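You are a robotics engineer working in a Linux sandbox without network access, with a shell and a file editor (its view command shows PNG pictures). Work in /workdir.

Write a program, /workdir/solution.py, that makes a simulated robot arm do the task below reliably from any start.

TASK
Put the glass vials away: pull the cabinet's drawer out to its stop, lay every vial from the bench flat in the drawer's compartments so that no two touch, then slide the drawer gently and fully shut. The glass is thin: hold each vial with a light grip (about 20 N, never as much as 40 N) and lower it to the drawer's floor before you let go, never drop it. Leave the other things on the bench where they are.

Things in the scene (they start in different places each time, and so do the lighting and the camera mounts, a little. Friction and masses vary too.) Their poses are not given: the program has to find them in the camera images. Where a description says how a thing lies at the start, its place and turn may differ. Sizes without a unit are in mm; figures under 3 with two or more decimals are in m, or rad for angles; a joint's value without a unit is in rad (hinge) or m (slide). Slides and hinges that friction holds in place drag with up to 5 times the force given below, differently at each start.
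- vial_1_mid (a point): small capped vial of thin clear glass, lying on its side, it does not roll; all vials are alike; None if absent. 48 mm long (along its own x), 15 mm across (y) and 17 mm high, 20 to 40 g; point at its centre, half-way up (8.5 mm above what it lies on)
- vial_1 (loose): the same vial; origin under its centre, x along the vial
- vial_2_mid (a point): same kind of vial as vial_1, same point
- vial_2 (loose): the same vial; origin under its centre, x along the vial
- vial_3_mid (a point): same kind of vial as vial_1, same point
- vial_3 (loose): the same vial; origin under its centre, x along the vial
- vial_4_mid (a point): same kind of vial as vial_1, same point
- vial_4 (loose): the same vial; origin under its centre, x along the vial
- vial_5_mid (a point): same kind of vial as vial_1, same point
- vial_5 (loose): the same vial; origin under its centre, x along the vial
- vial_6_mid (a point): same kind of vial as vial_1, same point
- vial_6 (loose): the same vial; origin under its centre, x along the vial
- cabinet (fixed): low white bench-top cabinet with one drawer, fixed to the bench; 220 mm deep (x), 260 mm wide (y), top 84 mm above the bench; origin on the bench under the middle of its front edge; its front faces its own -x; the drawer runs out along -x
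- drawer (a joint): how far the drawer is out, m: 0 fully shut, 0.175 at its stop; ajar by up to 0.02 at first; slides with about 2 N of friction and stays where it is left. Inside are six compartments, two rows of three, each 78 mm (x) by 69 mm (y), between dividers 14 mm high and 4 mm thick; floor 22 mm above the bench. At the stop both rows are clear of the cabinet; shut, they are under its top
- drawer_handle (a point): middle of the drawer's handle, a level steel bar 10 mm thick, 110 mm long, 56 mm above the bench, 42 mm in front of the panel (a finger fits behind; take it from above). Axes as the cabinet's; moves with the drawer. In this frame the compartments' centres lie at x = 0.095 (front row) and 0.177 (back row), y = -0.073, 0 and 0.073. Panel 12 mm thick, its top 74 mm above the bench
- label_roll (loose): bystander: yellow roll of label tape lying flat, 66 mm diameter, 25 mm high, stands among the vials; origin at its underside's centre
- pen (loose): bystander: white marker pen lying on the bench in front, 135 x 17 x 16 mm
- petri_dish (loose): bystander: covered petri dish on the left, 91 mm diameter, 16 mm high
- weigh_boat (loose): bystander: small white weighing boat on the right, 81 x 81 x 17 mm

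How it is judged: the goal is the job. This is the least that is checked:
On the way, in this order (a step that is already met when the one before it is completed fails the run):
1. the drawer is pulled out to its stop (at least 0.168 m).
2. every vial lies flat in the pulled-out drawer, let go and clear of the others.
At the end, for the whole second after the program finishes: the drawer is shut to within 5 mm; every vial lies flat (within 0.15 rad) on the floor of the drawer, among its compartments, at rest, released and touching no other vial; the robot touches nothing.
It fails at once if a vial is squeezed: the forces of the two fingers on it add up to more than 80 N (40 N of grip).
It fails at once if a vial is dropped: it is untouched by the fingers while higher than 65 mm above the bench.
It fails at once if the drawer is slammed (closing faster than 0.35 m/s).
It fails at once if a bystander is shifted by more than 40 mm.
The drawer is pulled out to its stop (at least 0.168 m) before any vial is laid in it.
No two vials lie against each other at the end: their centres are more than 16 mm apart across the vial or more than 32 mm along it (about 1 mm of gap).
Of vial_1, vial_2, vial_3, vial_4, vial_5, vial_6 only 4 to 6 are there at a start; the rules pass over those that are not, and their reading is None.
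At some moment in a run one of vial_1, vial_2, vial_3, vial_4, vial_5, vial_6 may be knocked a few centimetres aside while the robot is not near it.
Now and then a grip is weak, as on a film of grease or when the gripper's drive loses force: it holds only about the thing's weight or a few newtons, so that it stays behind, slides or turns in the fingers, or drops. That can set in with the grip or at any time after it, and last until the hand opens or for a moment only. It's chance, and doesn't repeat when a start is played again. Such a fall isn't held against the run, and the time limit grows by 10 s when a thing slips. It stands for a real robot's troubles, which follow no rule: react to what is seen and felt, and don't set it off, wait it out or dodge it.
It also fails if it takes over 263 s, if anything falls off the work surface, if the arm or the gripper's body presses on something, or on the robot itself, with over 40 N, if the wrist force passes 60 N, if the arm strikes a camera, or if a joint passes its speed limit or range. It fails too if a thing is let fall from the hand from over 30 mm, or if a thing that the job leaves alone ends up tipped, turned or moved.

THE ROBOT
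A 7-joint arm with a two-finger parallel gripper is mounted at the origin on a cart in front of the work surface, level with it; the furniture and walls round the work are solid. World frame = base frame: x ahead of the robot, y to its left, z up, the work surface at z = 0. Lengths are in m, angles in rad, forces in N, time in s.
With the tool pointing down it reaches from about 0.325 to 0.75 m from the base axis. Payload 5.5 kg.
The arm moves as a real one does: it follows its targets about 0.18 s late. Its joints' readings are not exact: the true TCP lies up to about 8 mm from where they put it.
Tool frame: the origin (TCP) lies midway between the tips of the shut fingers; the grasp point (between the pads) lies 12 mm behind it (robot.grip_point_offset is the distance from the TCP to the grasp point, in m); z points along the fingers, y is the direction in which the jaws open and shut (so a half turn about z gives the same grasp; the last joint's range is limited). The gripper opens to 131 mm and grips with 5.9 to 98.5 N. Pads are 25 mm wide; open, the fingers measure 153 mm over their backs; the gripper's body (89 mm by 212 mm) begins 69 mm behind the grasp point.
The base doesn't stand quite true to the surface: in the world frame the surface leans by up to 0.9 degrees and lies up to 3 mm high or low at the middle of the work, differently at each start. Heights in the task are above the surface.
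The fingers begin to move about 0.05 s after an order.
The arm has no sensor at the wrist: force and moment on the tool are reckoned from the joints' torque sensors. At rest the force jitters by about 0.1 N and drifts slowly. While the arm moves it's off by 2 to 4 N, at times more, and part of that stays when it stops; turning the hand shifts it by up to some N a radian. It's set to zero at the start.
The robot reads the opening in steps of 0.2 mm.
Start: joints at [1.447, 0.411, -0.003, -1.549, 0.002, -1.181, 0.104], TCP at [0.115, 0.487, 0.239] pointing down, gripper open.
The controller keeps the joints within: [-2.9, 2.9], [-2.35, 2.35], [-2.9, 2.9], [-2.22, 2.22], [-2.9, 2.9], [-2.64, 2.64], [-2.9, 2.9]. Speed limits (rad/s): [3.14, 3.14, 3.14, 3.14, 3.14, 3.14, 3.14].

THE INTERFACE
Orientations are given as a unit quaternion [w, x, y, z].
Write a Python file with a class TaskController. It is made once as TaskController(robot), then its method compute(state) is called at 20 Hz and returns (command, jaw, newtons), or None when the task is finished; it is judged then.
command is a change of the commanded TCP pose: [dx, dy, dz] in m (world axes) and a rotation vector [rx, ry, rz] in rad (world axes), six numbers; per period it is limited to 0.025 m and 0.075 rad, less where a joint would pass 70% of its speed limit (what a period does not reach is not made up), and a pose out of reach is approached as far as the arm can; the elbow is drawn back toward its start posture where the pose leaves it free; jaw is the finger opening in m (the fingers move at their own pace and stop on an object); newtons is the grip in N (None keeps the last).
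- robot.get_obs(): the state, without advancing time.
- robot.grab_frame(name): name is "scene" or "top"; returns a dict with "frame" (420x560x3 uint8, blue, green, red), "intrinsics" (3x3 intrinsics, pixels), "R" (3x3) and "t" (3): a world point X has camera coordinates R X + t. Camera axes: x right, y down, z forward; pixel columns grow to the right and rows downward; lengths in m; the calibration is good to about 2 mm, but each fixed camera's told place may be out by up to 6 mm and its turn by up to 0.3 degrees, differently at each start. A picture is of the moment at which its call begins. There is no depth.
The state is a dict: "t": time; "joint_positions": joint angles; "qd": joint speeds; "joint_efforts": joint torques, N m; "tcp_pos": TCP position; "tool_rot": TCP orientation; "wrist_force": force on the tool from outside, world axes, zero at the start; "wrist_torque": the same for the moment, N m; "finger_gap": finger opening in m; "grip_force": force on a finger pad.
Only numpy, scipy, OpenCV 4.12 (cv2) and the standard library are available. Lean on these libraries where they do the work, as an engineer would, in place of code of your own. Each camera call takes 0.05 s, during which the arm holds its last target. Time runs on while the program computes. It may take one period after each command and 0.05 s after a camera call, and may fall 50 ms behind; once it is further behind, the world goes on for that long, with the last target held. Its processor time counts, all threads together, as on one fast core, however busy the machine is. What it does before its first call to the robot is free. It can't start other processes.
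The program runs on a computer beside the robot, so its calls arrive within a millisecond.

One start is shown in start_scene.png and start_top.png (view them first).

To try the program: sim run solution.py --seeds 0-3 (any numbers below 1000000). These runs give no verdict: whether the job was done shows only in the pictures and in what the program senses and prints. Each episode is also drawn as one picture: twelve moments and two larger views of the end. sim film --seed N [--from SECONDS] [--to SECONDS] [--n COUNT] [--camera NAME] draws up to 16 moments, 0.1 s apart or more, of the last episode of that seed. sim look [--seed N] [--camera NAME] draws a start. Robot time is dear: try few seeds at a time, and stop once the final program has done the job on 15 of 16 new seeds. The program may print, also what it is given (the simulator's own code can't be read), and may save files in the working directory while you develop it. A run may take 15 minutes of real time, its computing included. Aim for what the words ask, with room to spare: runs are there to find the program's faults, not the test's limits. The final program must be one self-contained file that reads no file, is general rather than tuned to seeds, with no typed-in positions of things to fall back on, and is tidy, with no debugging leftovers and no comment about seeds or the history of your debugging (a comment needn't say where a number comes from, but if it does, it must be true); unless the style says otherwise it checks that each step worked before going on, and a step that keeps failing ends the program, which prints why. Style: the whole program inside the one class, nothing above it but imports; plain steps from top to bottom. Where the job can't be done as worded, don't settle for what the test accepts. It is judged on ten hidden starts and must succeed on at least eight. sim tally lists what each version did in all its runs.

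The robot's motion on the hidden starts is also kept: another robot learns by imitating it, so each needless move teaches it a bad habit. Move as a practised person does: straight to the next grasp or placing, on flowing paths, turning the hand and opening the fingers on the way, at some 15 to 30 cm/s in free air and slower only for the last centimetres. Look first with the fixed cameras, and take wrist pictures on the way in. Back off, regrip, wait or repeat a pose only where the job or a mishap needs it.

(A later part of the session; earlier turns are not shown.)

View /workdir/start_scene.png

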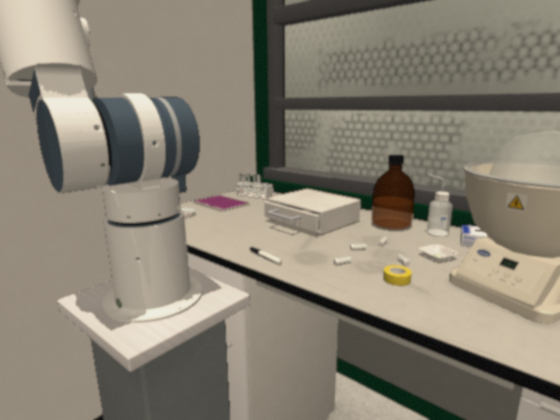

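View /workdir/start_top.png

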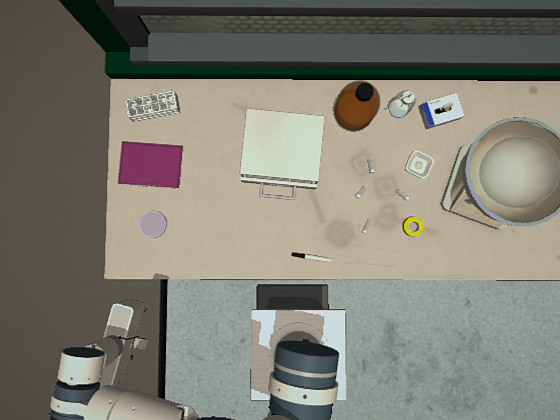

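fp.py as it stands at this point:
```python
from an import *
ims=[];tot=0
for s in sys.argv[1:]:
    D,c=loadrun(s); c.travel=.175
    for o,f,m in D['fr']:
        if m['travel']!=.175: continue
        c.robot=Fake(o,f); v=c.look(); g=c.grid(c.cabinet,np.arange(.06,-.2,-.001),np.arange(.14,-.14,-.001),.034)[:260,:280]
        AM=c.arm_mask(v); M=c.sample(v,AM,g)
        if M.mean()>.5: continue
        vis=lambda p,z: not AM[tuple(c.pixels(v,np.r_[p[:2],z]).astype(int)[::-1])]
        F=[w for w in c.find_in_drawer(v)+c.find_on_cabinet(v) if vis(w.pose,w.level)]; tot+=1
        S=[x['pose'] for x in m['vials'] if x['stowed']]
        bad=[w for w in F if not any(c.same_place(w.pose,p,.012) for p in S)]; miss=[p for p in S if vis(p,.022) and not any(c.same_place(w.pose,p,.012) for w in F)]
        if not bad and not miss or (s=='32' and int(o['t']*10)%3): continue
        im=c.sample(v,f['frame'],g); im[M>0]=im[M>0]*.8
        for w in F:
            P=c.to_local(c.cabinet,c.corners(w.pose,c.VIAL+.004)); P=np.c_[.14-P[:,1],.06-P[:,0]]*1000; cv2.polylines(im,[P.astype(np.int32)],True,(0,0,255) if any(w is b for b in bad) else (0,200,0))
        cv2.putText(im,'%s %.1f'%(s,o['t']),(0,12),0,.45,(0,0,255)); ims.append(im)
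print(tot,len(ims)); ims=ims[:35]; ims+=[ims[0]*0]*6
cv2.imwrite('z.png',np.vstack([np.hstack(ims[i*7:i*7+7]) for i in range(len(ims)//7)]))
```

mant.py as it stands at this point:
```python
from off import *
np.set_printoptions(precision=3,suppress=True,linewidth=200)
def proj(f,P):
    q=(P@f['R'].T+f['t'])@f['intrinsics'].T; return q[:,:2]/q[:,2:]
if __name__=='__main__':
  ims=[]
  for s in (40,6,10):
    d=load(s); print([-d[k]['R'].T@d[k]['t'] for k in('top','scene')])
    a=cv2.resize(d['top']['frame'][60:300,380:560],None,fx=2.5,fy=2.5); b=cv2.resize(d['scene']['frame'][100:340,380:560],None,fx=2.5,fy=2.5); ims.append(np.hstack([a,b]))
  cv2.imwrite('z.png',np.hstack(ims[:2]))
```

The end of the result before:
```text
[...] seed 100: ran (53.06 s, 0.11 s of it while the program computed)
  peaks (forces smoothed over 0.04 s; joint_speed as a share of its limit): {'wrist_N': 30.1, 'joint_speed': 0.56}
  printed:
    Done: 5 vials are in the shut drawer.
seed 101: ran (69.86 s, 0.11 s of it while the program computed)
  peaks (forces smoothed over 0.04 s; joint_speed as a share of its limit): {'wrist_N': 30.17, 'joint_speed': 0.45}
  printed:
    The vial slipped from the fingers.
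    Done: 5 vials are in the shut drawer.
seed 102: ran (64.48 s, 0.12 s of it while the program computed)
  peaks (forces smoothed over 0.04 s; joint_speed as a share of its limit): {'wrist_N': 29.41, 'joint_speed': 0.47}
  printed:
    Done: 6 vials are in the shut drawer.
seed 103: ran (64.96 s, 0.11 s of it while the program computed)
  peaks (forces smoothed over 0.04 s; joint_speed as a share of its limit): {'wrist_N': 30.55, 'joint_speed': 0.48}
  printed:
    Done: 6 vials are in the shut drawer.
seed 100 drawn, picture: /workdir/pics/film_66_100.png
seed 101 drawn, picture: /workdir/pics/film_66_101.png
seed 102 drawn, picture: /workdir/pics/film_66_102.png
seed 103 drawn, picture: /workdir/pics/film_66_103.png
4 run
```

```bash
cd /workdir && cp z.png zfp_old.png; export OMP_NUM_THREADS=1; python3 fp.py 0 5 6 10 23 25 30 35 36 37; cp z.png zfp.png; sim film --seed 100 --from 49.3 --to 49.4 --n 1 --camera top; python3 -c "
import cv2,glob,os
f=max(glob.glob('pics/part_*'),key=os.path.getmtime); print(f,cv2.imread(f).shape)"
```

View /workdir/zfp.png

```text
118 8
picture: /workdir/pics/part_4_100.png
pics/part_4_100.png (450, 1200, 3)
```

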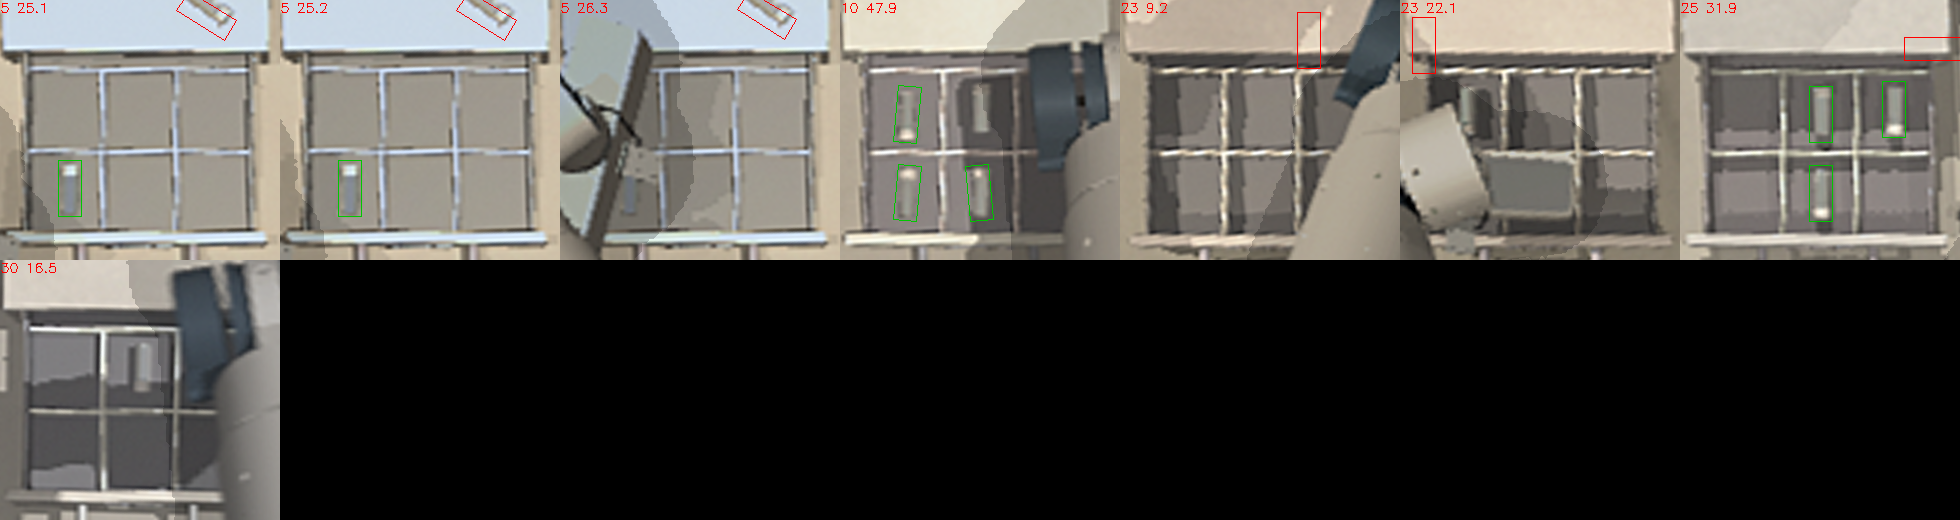

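```bash
cd /workdir && cat > chk.py <<'P'
import sys,subprocess,cv2,glob,os,numpy as np
rows=[]
def film(s,a,b,cam):
    p=subprocess.run(f'sim film --seed {s} --from {a:.1f} --to {b:.1f} --n 2 --camera {cam}',shell=True,capture_output=True,text=True).stdout.split()[-1]
    im=cv2.imread(p); return im[:450,:600],im[:450,600:]
for a in sys.argv[1:]:
    s,T=a.split(':'); T=float(T)
    t1,_=film(s,T-3.8,T-3.6,'top'); t0,_=film(s,T-9.6,T-9.4,'top'); s1,_=film(s,T-3.8,T-3.6,'scene'); b,_=film(s,0,.2,'top')
    F=cv2.imread(max(glob.glob(f'pics/film_*_{s}.png'),key=os.path.getmtime))[675:]
    r=lambda im,w:cv2.resize(im,(w,280),interpolation=cv2.INTER_CUBIC)
    row=np.hstack([r(b[90:320,150:520],450),r(t0[140:290,195:375],336),r(t1[140:290,195:375],336),r(s1[150:290,230:410],360),r(F[90:320,150:520],450)]); cv2.putText(row,s,(5,25),0,.9,(0,0,255),2); rows.append(row)
cv2.imwrite('z.png',np.vstack(rows))
P
python3 chk.py 100:53.06 101:69.86 102:64.48 103:64.96
```

View /workdir/z.png

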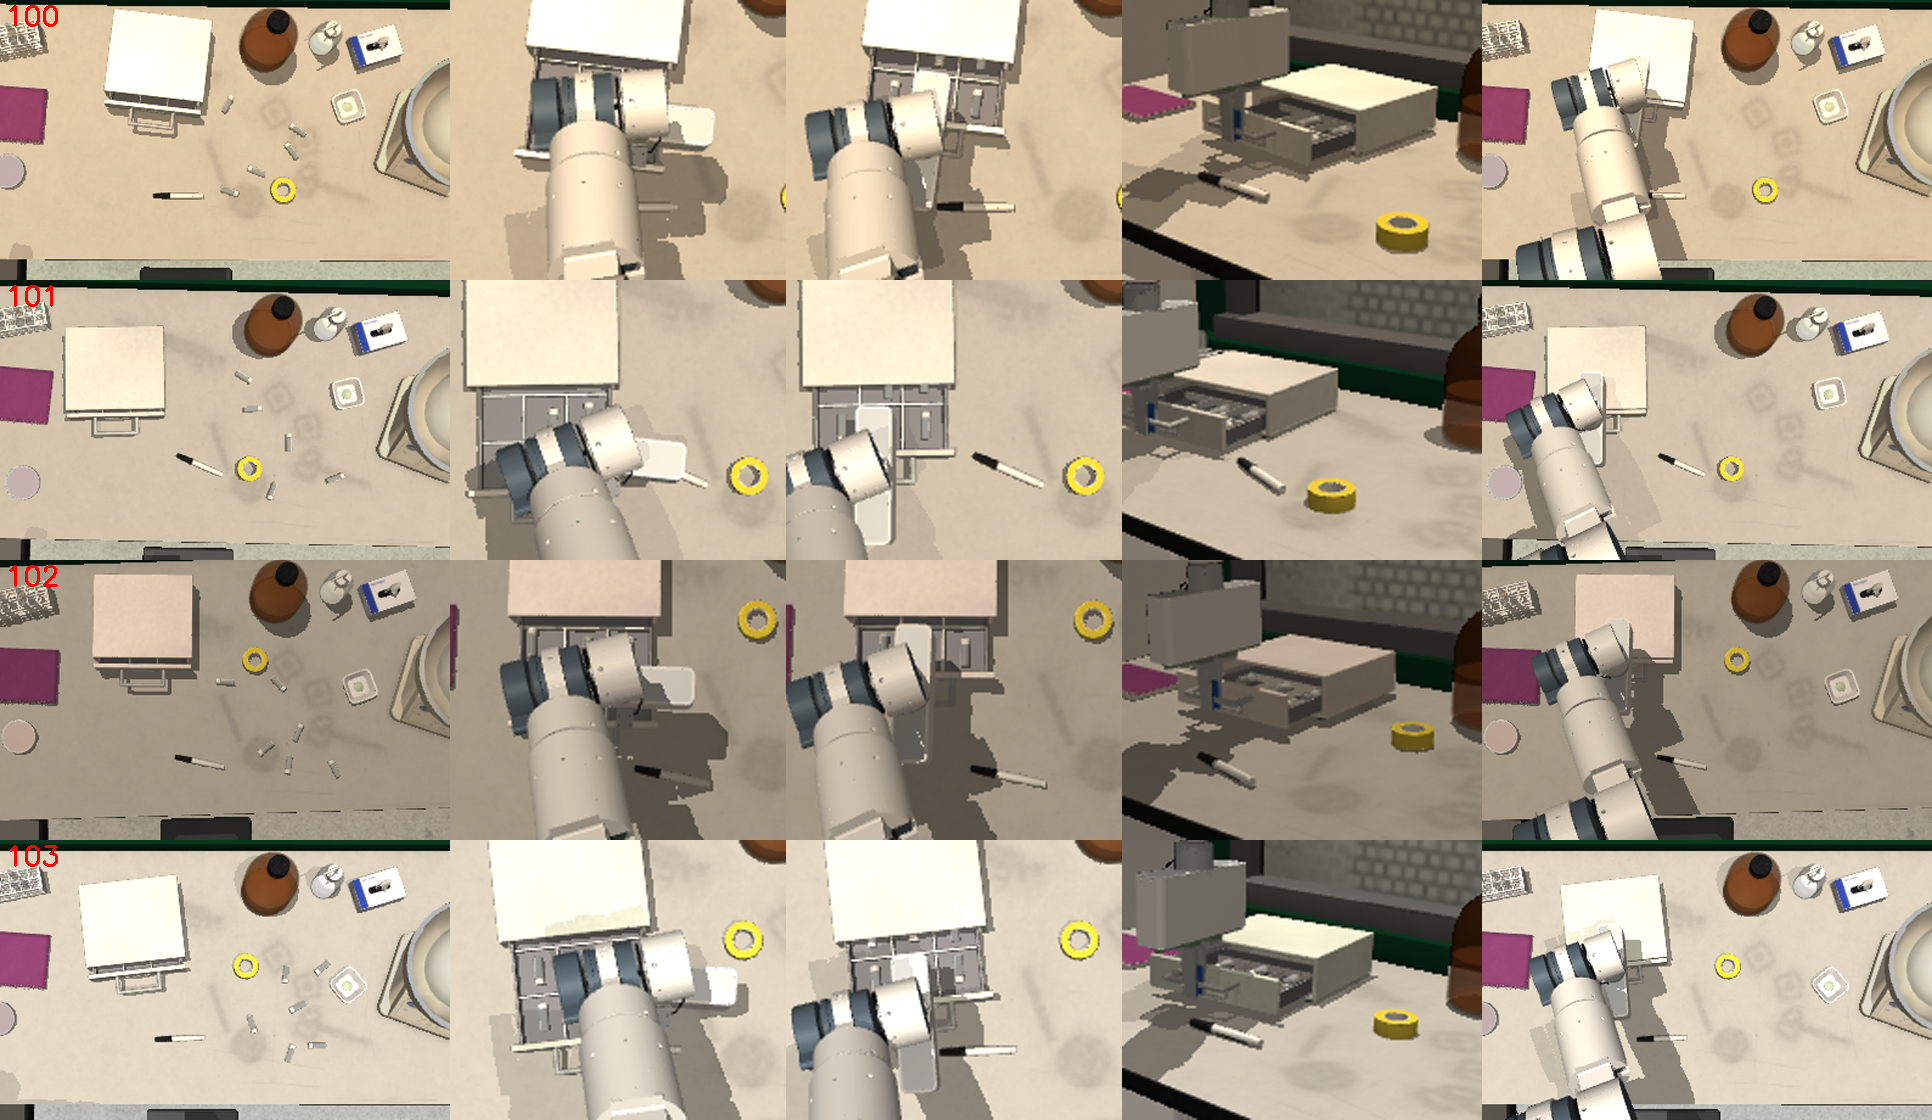

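```bash
cd /workdir && sed -i "s/T-3.8,T-3.6,'top'/T-5.0,T-4.8,'top'/; s/T-9.6,T-9.4/T-13.0,T-12.8/; s/s1,_=film(s,T-3.8,T-3.6,'scene')/s1,_=film(s,T-.2,T,'scene')/" chk.py; python3 chk.py 100:53.06 101:69.86 102:64.48 103:64.96; sim run solution.py --seeds 104-107
```

View /workdir/z.png

```text
seed 104: ran (46.59 s, 0.19 s of it while the program computed)
  peaks (forces smoothed over 0.04 s; joint_speed as a share of its limit): {'wrist_N': 34.61, 'joint_speed': 0.48}
  printed:
    Done: 4 vials are in the shut drawer.
seed 105: ran (46.01 s, 0.11 s of it while the program computed)
  peaks (forces smoothed over 0.04 s; joint_speed as a share of its limit): {'wrist_N': 33.92, 'joint_speed': 0.43}
  printed:
    Done: 4 vials are in the shut drawer.
seed 106: ran (57.73 s, 0.17 s of it while the program computed)
  peaks (forces smoothed over 0.04 s; joint_speed as a share of its limit): {'wrist_N': 38.38, 'joint_speed': 0.49}
  printed:
    Done: 5 vials are in the shut drawer.
seed 107: ran (48.78 s, 0.12 s of it while the program computed)
  peaks (forces smoothed over 0.04 s; joint_speed as a share of its limit): {'wrist_N': 27.96, 'joint_speed': 0.48}
  printed:
    Done: 4 vials are in the shut drawer.
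seed 104 drawn, picture: /workdir/pics/film_70_104.png
seed 105 drawn, picture: /workdir/pics/film_70_105.png
seed 106 drawn, picture: /workdir/pics/film_70_106.png
seed 107 drawn, picture: /workdir/pics/film_70_107.png
4 run
```

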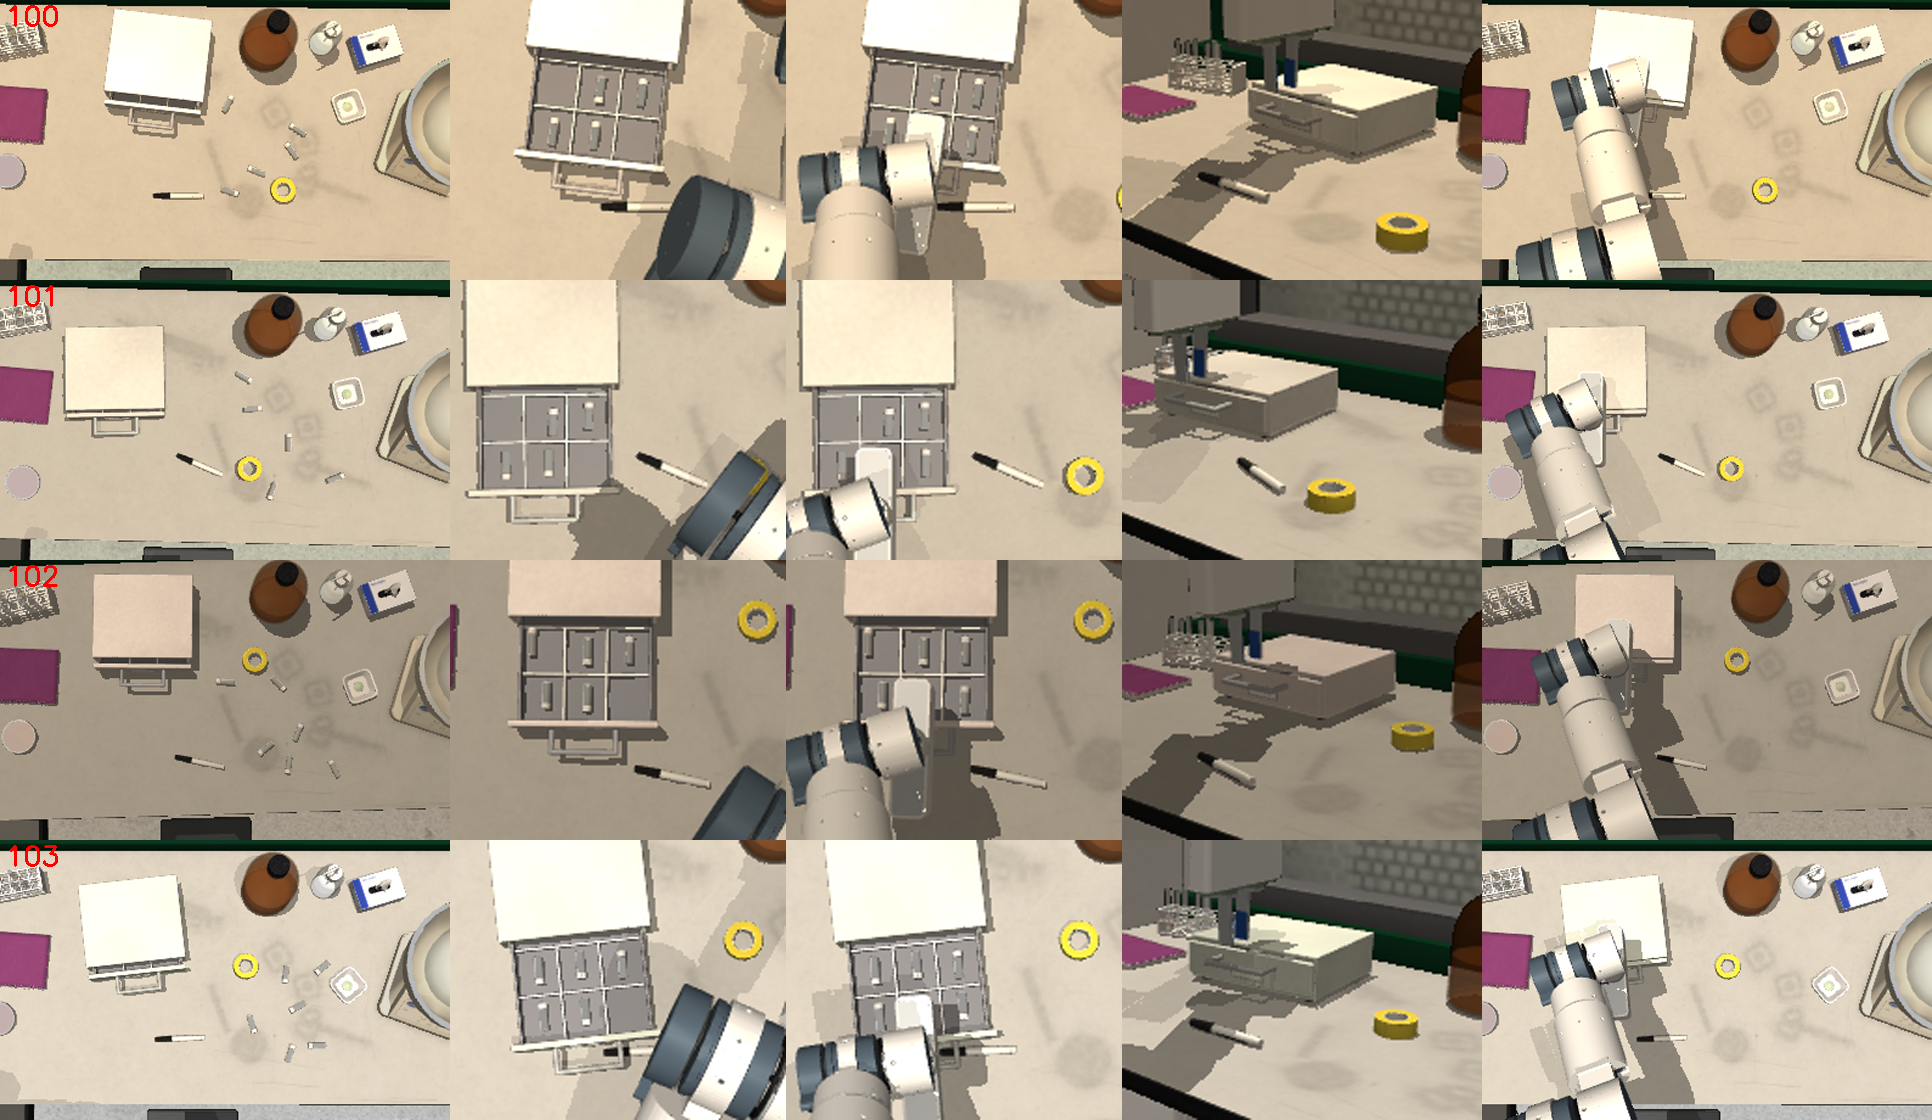

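```bash
cd /workdir && python3 chk.py 104:46.59 105:46.01 106:57.73 107:48.78; sim run solution.py --seeds 108-111
```

View /workdir/z.png

```text
seed 108: ran (65.69 s, 0.19 s of it while the program computed)
  peaks (forces smoothed over 0.04 s; joint_speed as a share of its limit): {'wrist_N': 40.52, 'joint_speed': 0.42}
  printed:
    Done: 6 vials are in the shut drawer.
seed 109: stopped at 52.47 s: the force at the wrist passed 60 N (52.47 s, 0.11 s of it while the program computed)
  peaks (forces smoothed over 0.04 s; joint_speed as a share of its limit): {'wrist_N': 68.01, 'joint_speed': 0.7}
seed 110: stopped at 65.02 s: the force at the wrist passed 60 N (65.02 s, 0.17 s of it while the program computed)
  peaks (forces smoothed over 0.04 s; joint_speed as a share of its limit): {'wrist_N': 64.94, 'joint_speed': 0.7}
  printed:
    The vial slipped from the fingers.
    The vial slipped from the fingers.
seed 111: ran (61.93 s, 0.08 s of it while the program computed)
  peaks (forces smoothed over 0.04 s; joint_speed as a share of its limit): {'wrist_N': 31.38, 'joint_speed': 0.55}
  printed:
    The vial touched early; easing it flat.
    Done: 6 vials are in the shut drawer.
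seed 108 drawn, picture: /workdir/pics/film_74_108.png
seed 109 drawn, picture: /workdir/pics/film_74_109.png
seed 110 drawn, picture: /workdir/pics/film_74_110.png
seed 111 drawn, picture: /workdir/pics/film_74_111.png
4 run
```

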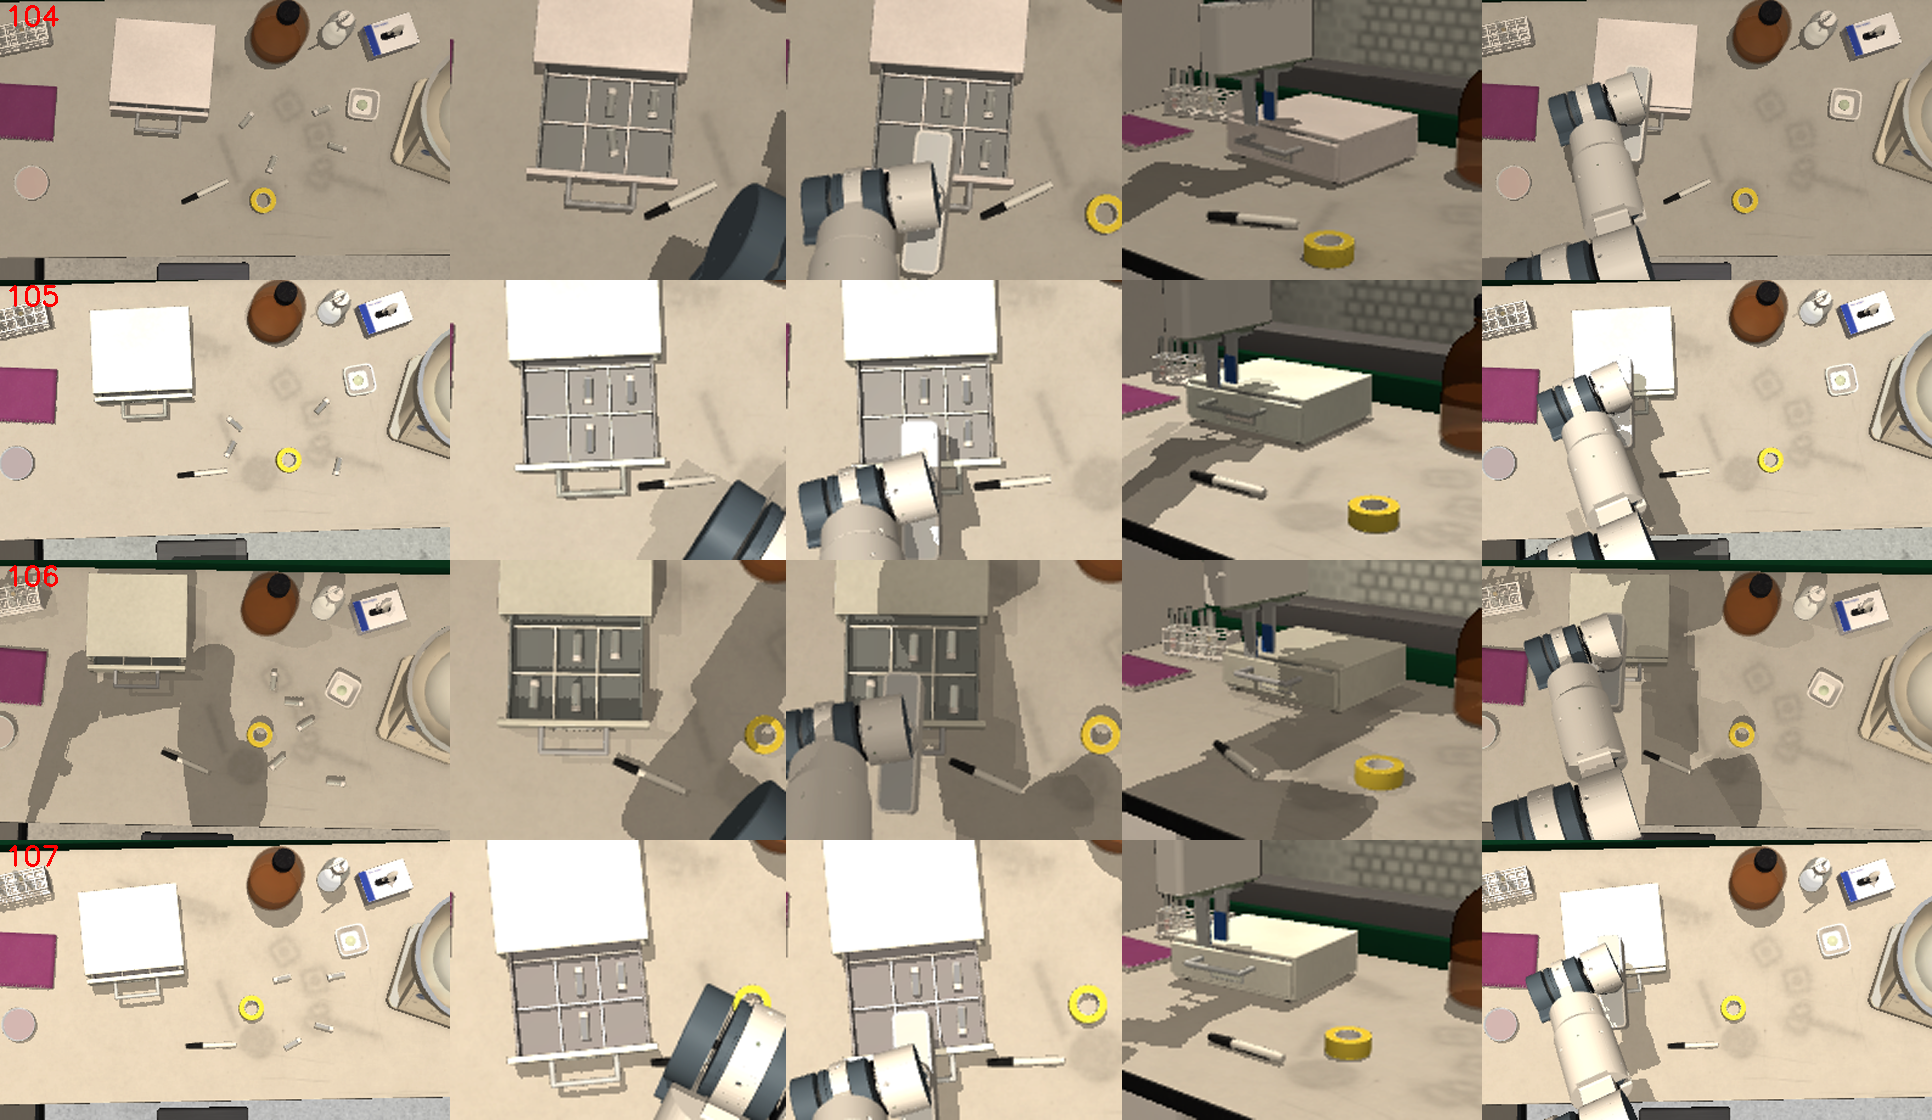

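```bash
cd /workdir && for a in "109 49 52.4" "110 61.6 65"; do set -- $a; for c in top scene; do sim film --seed $1 --from $2 --to $3 --n 6 --camera $c; done; done | awk '{print $2}' > l.txt; python3 -c "
import cv2,numpy as np
I=[cv2.imread(l.strip()) for l in open('l.txt')]
cv2.imwrite('z.png',np.vstack(I[:2])); cv2.imwrite('z1.png',np.vstack(I[2:]))"
```

View /workdir/z.png

View /workdir/z1.png

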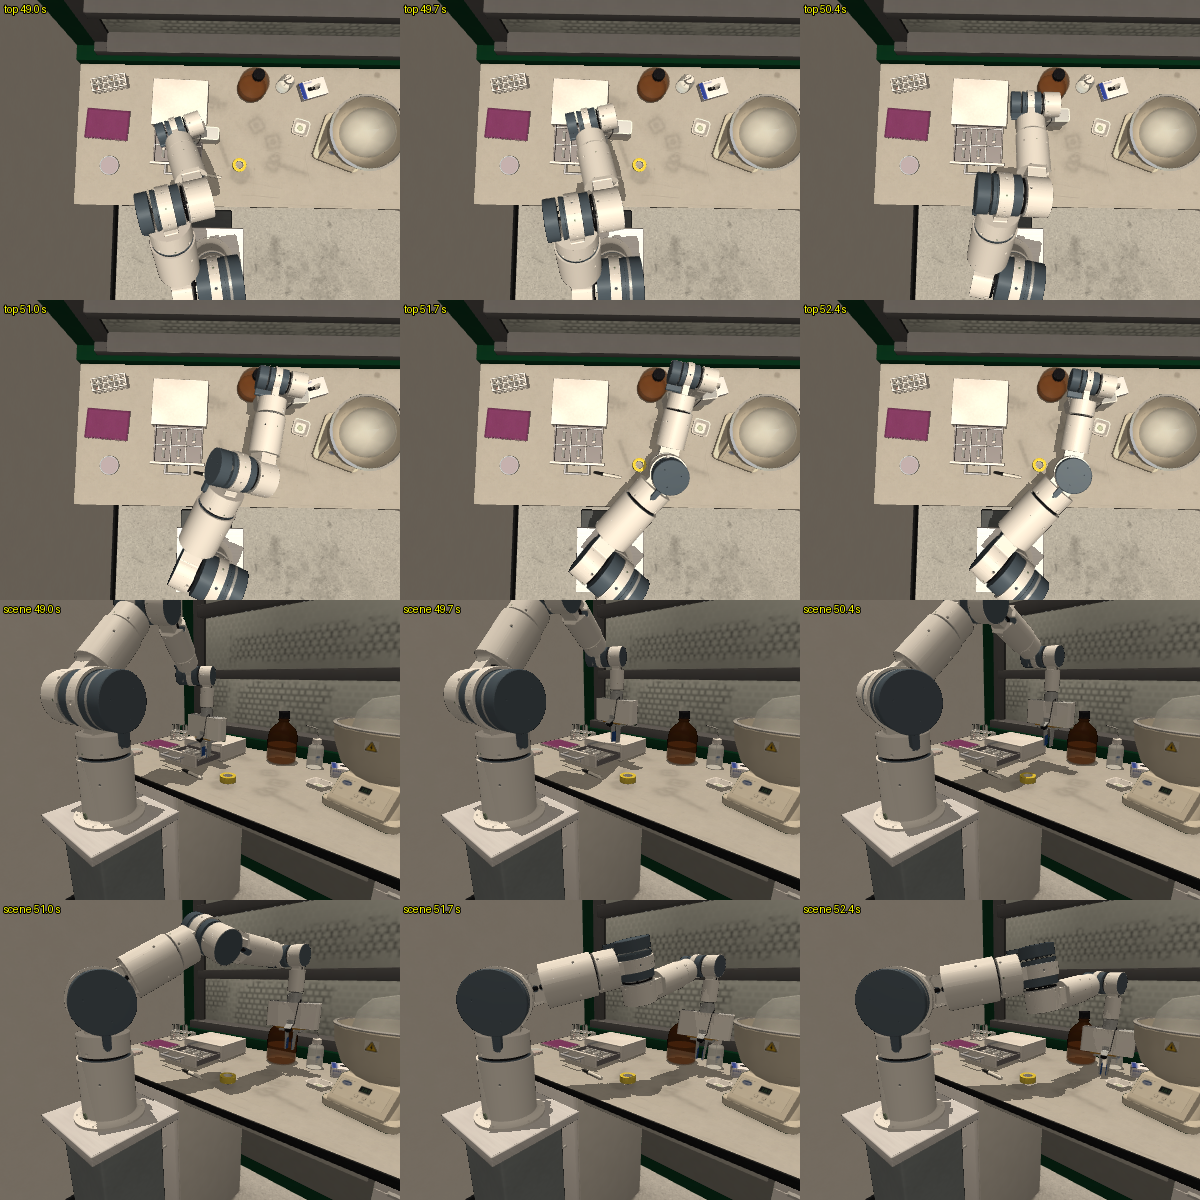

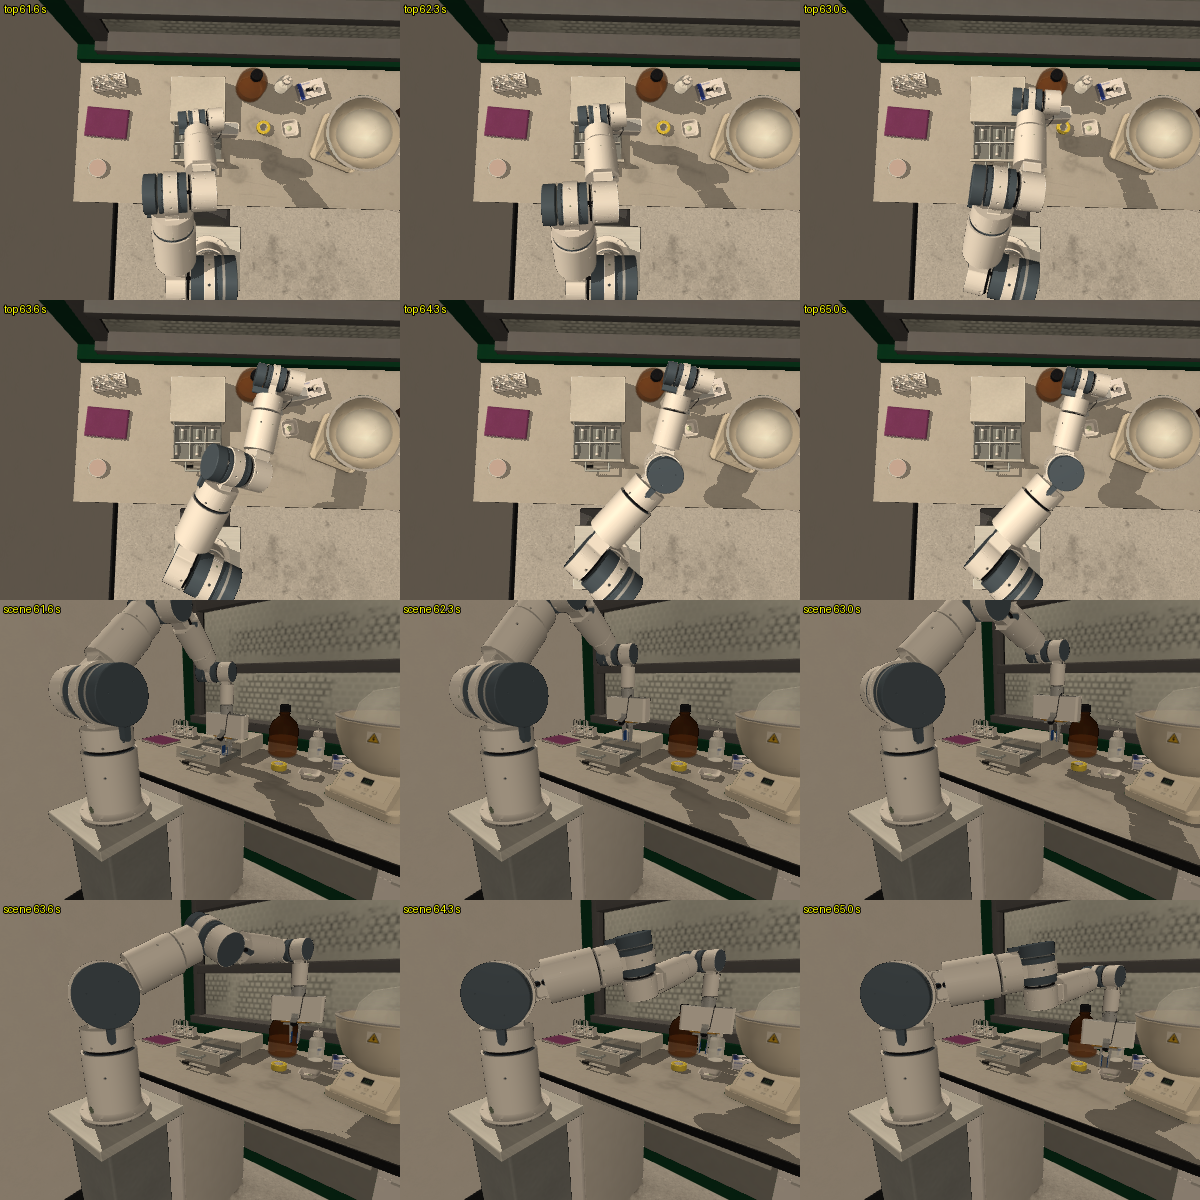

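```bash
cd /workdir && export OMP_NUM_THREADS=1; cat probe.py lib.py | head -40; ls data | wc -l; python3 -c "
import numpy as np
V=np.load('V.npy'); r=np.hypot(V[:,1],V[:,2]); print(np.sort(r)[-12:].round(3),np.sort(r)[:4].round(3),V[:,1:3].min(0),V[:,1:3].max(0))"
```

```text
import numpy as np, cv2, pickle, os
class TaskController:
    def __init__(s, robot):
        d={'obs':robot.get_obs()}
        for n in ('top','scene'):
            d[n]=robot.grab_frame(n)
        d['top2']=robot.grab_frame('top')
        k=len(os.listdir('/workdir/data'))
        import time
        pickle.dump(d,open('/workdir/data/t%d.pkl'%(time.time()*1e6),'wb'))
    def compute(s,st): return None
import pickle,cv2,numpy as np
def load(s): return pickle.load(open(f'data/s{s}.pkl','rb'))
def proj(f,X):
    X=np.asarray(X,float); c=X@f['R'].T+f['t']; p=c@f['intrinsics'].T; return p[...,:2]/p[...,2:]
def rect(f,z,x0,x1,y0,y1,res,interp=cv2.INTER_CUBIC):
    xs=np.arange(x1,x0,-res); ys=np.arange(y1,y0,-res)
    X,Y=np.meshgrid(xs,ys,indexing='ij')
    uv=proj(f,np.dstack([X,Y,X*0+z])).astype(np.float32)
    return cv2.remap(f['frame'],uv[...,0],uv[...,1],interp)
42
[0.7   0.702 0.706 0.706 0.706 0.707 0.71  0.714 0.716 0.717 0.718 0.718] [0.431 0.434 0.435 0.438] [ 0.324 -0.43 ] [ 0.71348312 -0.02386811]
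```

```bash
cd /workdir && export OMP_NUM_THREADS=1; for s in 109 110 $(seq 42 71); do sim run probe.py --seeds $s >/dev/null; mv data/t*.pkl data/s$s.pkl; done; cat > m5.py <<'P'
from mant import *
ims=[]
for s in [109,110]+list(range(42,72)):
    c=make(s); v=c.look(); F=c.find_vials(v,c.WORK)
    odd=[(w.pose,'r %.3f clutter %.2f contrast %.3f'%(np.hypot(*w.pose[:2]),w.clutter,w.contrast)) for w in F if np.hypot(*w.pose[:2])>.72 or w.clutter>.3]
    print(s,len(F),'%.4f'%c.travel,c.bowl,len(c.sightings),odd)
    g=c.grid((0,0,0),np.arange(.85,.27,-.0022),np.arange(.3,-.52,-.0022),.012); im=c.sample(v,c.robot.f['frame'],g)
    pl=lambda P:(np.c_[.3-P[:,1],.85-P[:,0]]/.0022).round().astype(np.int32)
    for w in F: cv2.polylines(im,[pl(c.corners(w.pose,c.VIAL+.009))],True,(0,0,255))
    cv2.putText(im,str(s),(0,255),0,.6,(0,0,255)); ims.append(im)
ims+=[ims[0]*0]*8
for k in(0,1): cv2.imwrite('z%d.png'%k,np.vstack([np.hstack(ims[k*20+i*5:k*20+i*5+5]) for i in range(4)]))
P
python3 m5.py
```

View /workdir/z0.png

View /workdir/z1.png

```text
109 6 0.0120 [ 0.58 -0.64] 1 [(array([ 0.804, -0.468,  0.18 ]), 'r 0.930 clutter 1.22 contrast 0.524')]
110 6 0.0045 [ 0.568 -0.632] 1 [(array([ 0.795, -0.456,  0.292]), 'r 0.916 clutter 0.66 contrast 0.705')]
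42 6 0.0020 [ 0.584 -0.636] 1 []
43 5 0.0130 [ 0.584 -0.628] 1 []
44 4 0.0030 [ 0.588 -0.628] 1 []
45 5 0.0095 [ 0.592 -0.636] 1 []
46 7 0.0185 [ 0.588 -0.632] 1 [(array([ 0.445, -0.115,  1.914]), 'r 0.459 clutter 1.46 contrast 0.018')]
47 6 0.0205 [ 0.588 -0.624] 1 []
48 4 0.0130 [ 0.584 -0.632] 1 []
49 5 0.0135 [ 0.58  -0.628] 1 []
50 6 0.0035 [ 0.576 -0.632] 1 [(array([ 0.794, -0.455,  0.322]), 'r 0.915 clutter 0.86 contrast 0.735')]
51 6 0.0165 [ 0.576 -0.624] 1 [(array([ 0.803, -0.452,  0.18 ]), 'r 0.921 clutter 1.10 contrast 0.478')]
52 4 0.0100 [ 0.584 -0.636] 1 []
53 5 0.0025 [ 0.588 -0.632] 1 []
54 6 0.0020 [ 0.592 -0.636] 1 []
55 6 0.0095 [ 0.576 -0.628] 1 []
56 5 0.0100 [ 0.588 -0.636] 1 [(array([ 0.644, -0.324,  2.76 ]), 'r 0.721 clutter -0.10 contrast 0.038')]
57 5 0.0090 [ 0.58  -0.628] 1 [(array([ 0.578, -0.433,  2.88 ]), 'r 0.722 clutter -0.17 contrast 0.053')]
58 6 0.0160 [ 0.588 -0.628] 1 []
59 4 0.0035 [ 0.58  -0.636] 1 []
60 4 0.0170 [ 0.588 -0.628] 1 []
61 5 0.0075 [ 0.576 -0.628] 1 []
62 4 0.0145 [ 0.576 -0.628] 1 []
63 6 0.0080 [ 0.58 -0.64] 1 [(array([ 0.587, -0.355,  1.481]), 'r 0.686 clutter 1.63 contrast 0.063')]
64 6 0.0170 [ 0.592 -0.624] 1 []
65 6 0.0185 [ 0.584 -0.628] 1 [(array([ 0.804, -0.453,  0.18 ]), 'r 0.923 clutter 1.25 contrast 0.546')]
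66 6 0.0100 [ 0.58  -0.632] 1 []
67 5 0.0120 [ 0.588 -0.632] 1 []
68 5 0.0195 [ 0.592 -0.628] 1 []
69 4 0.0100 [ 0.576 -0.632] 1 []
70 6 0.0160 [ 0.576 -0.624] 1 []
71 5 0.0040 [ 0.576 -0.624] 1 []
```

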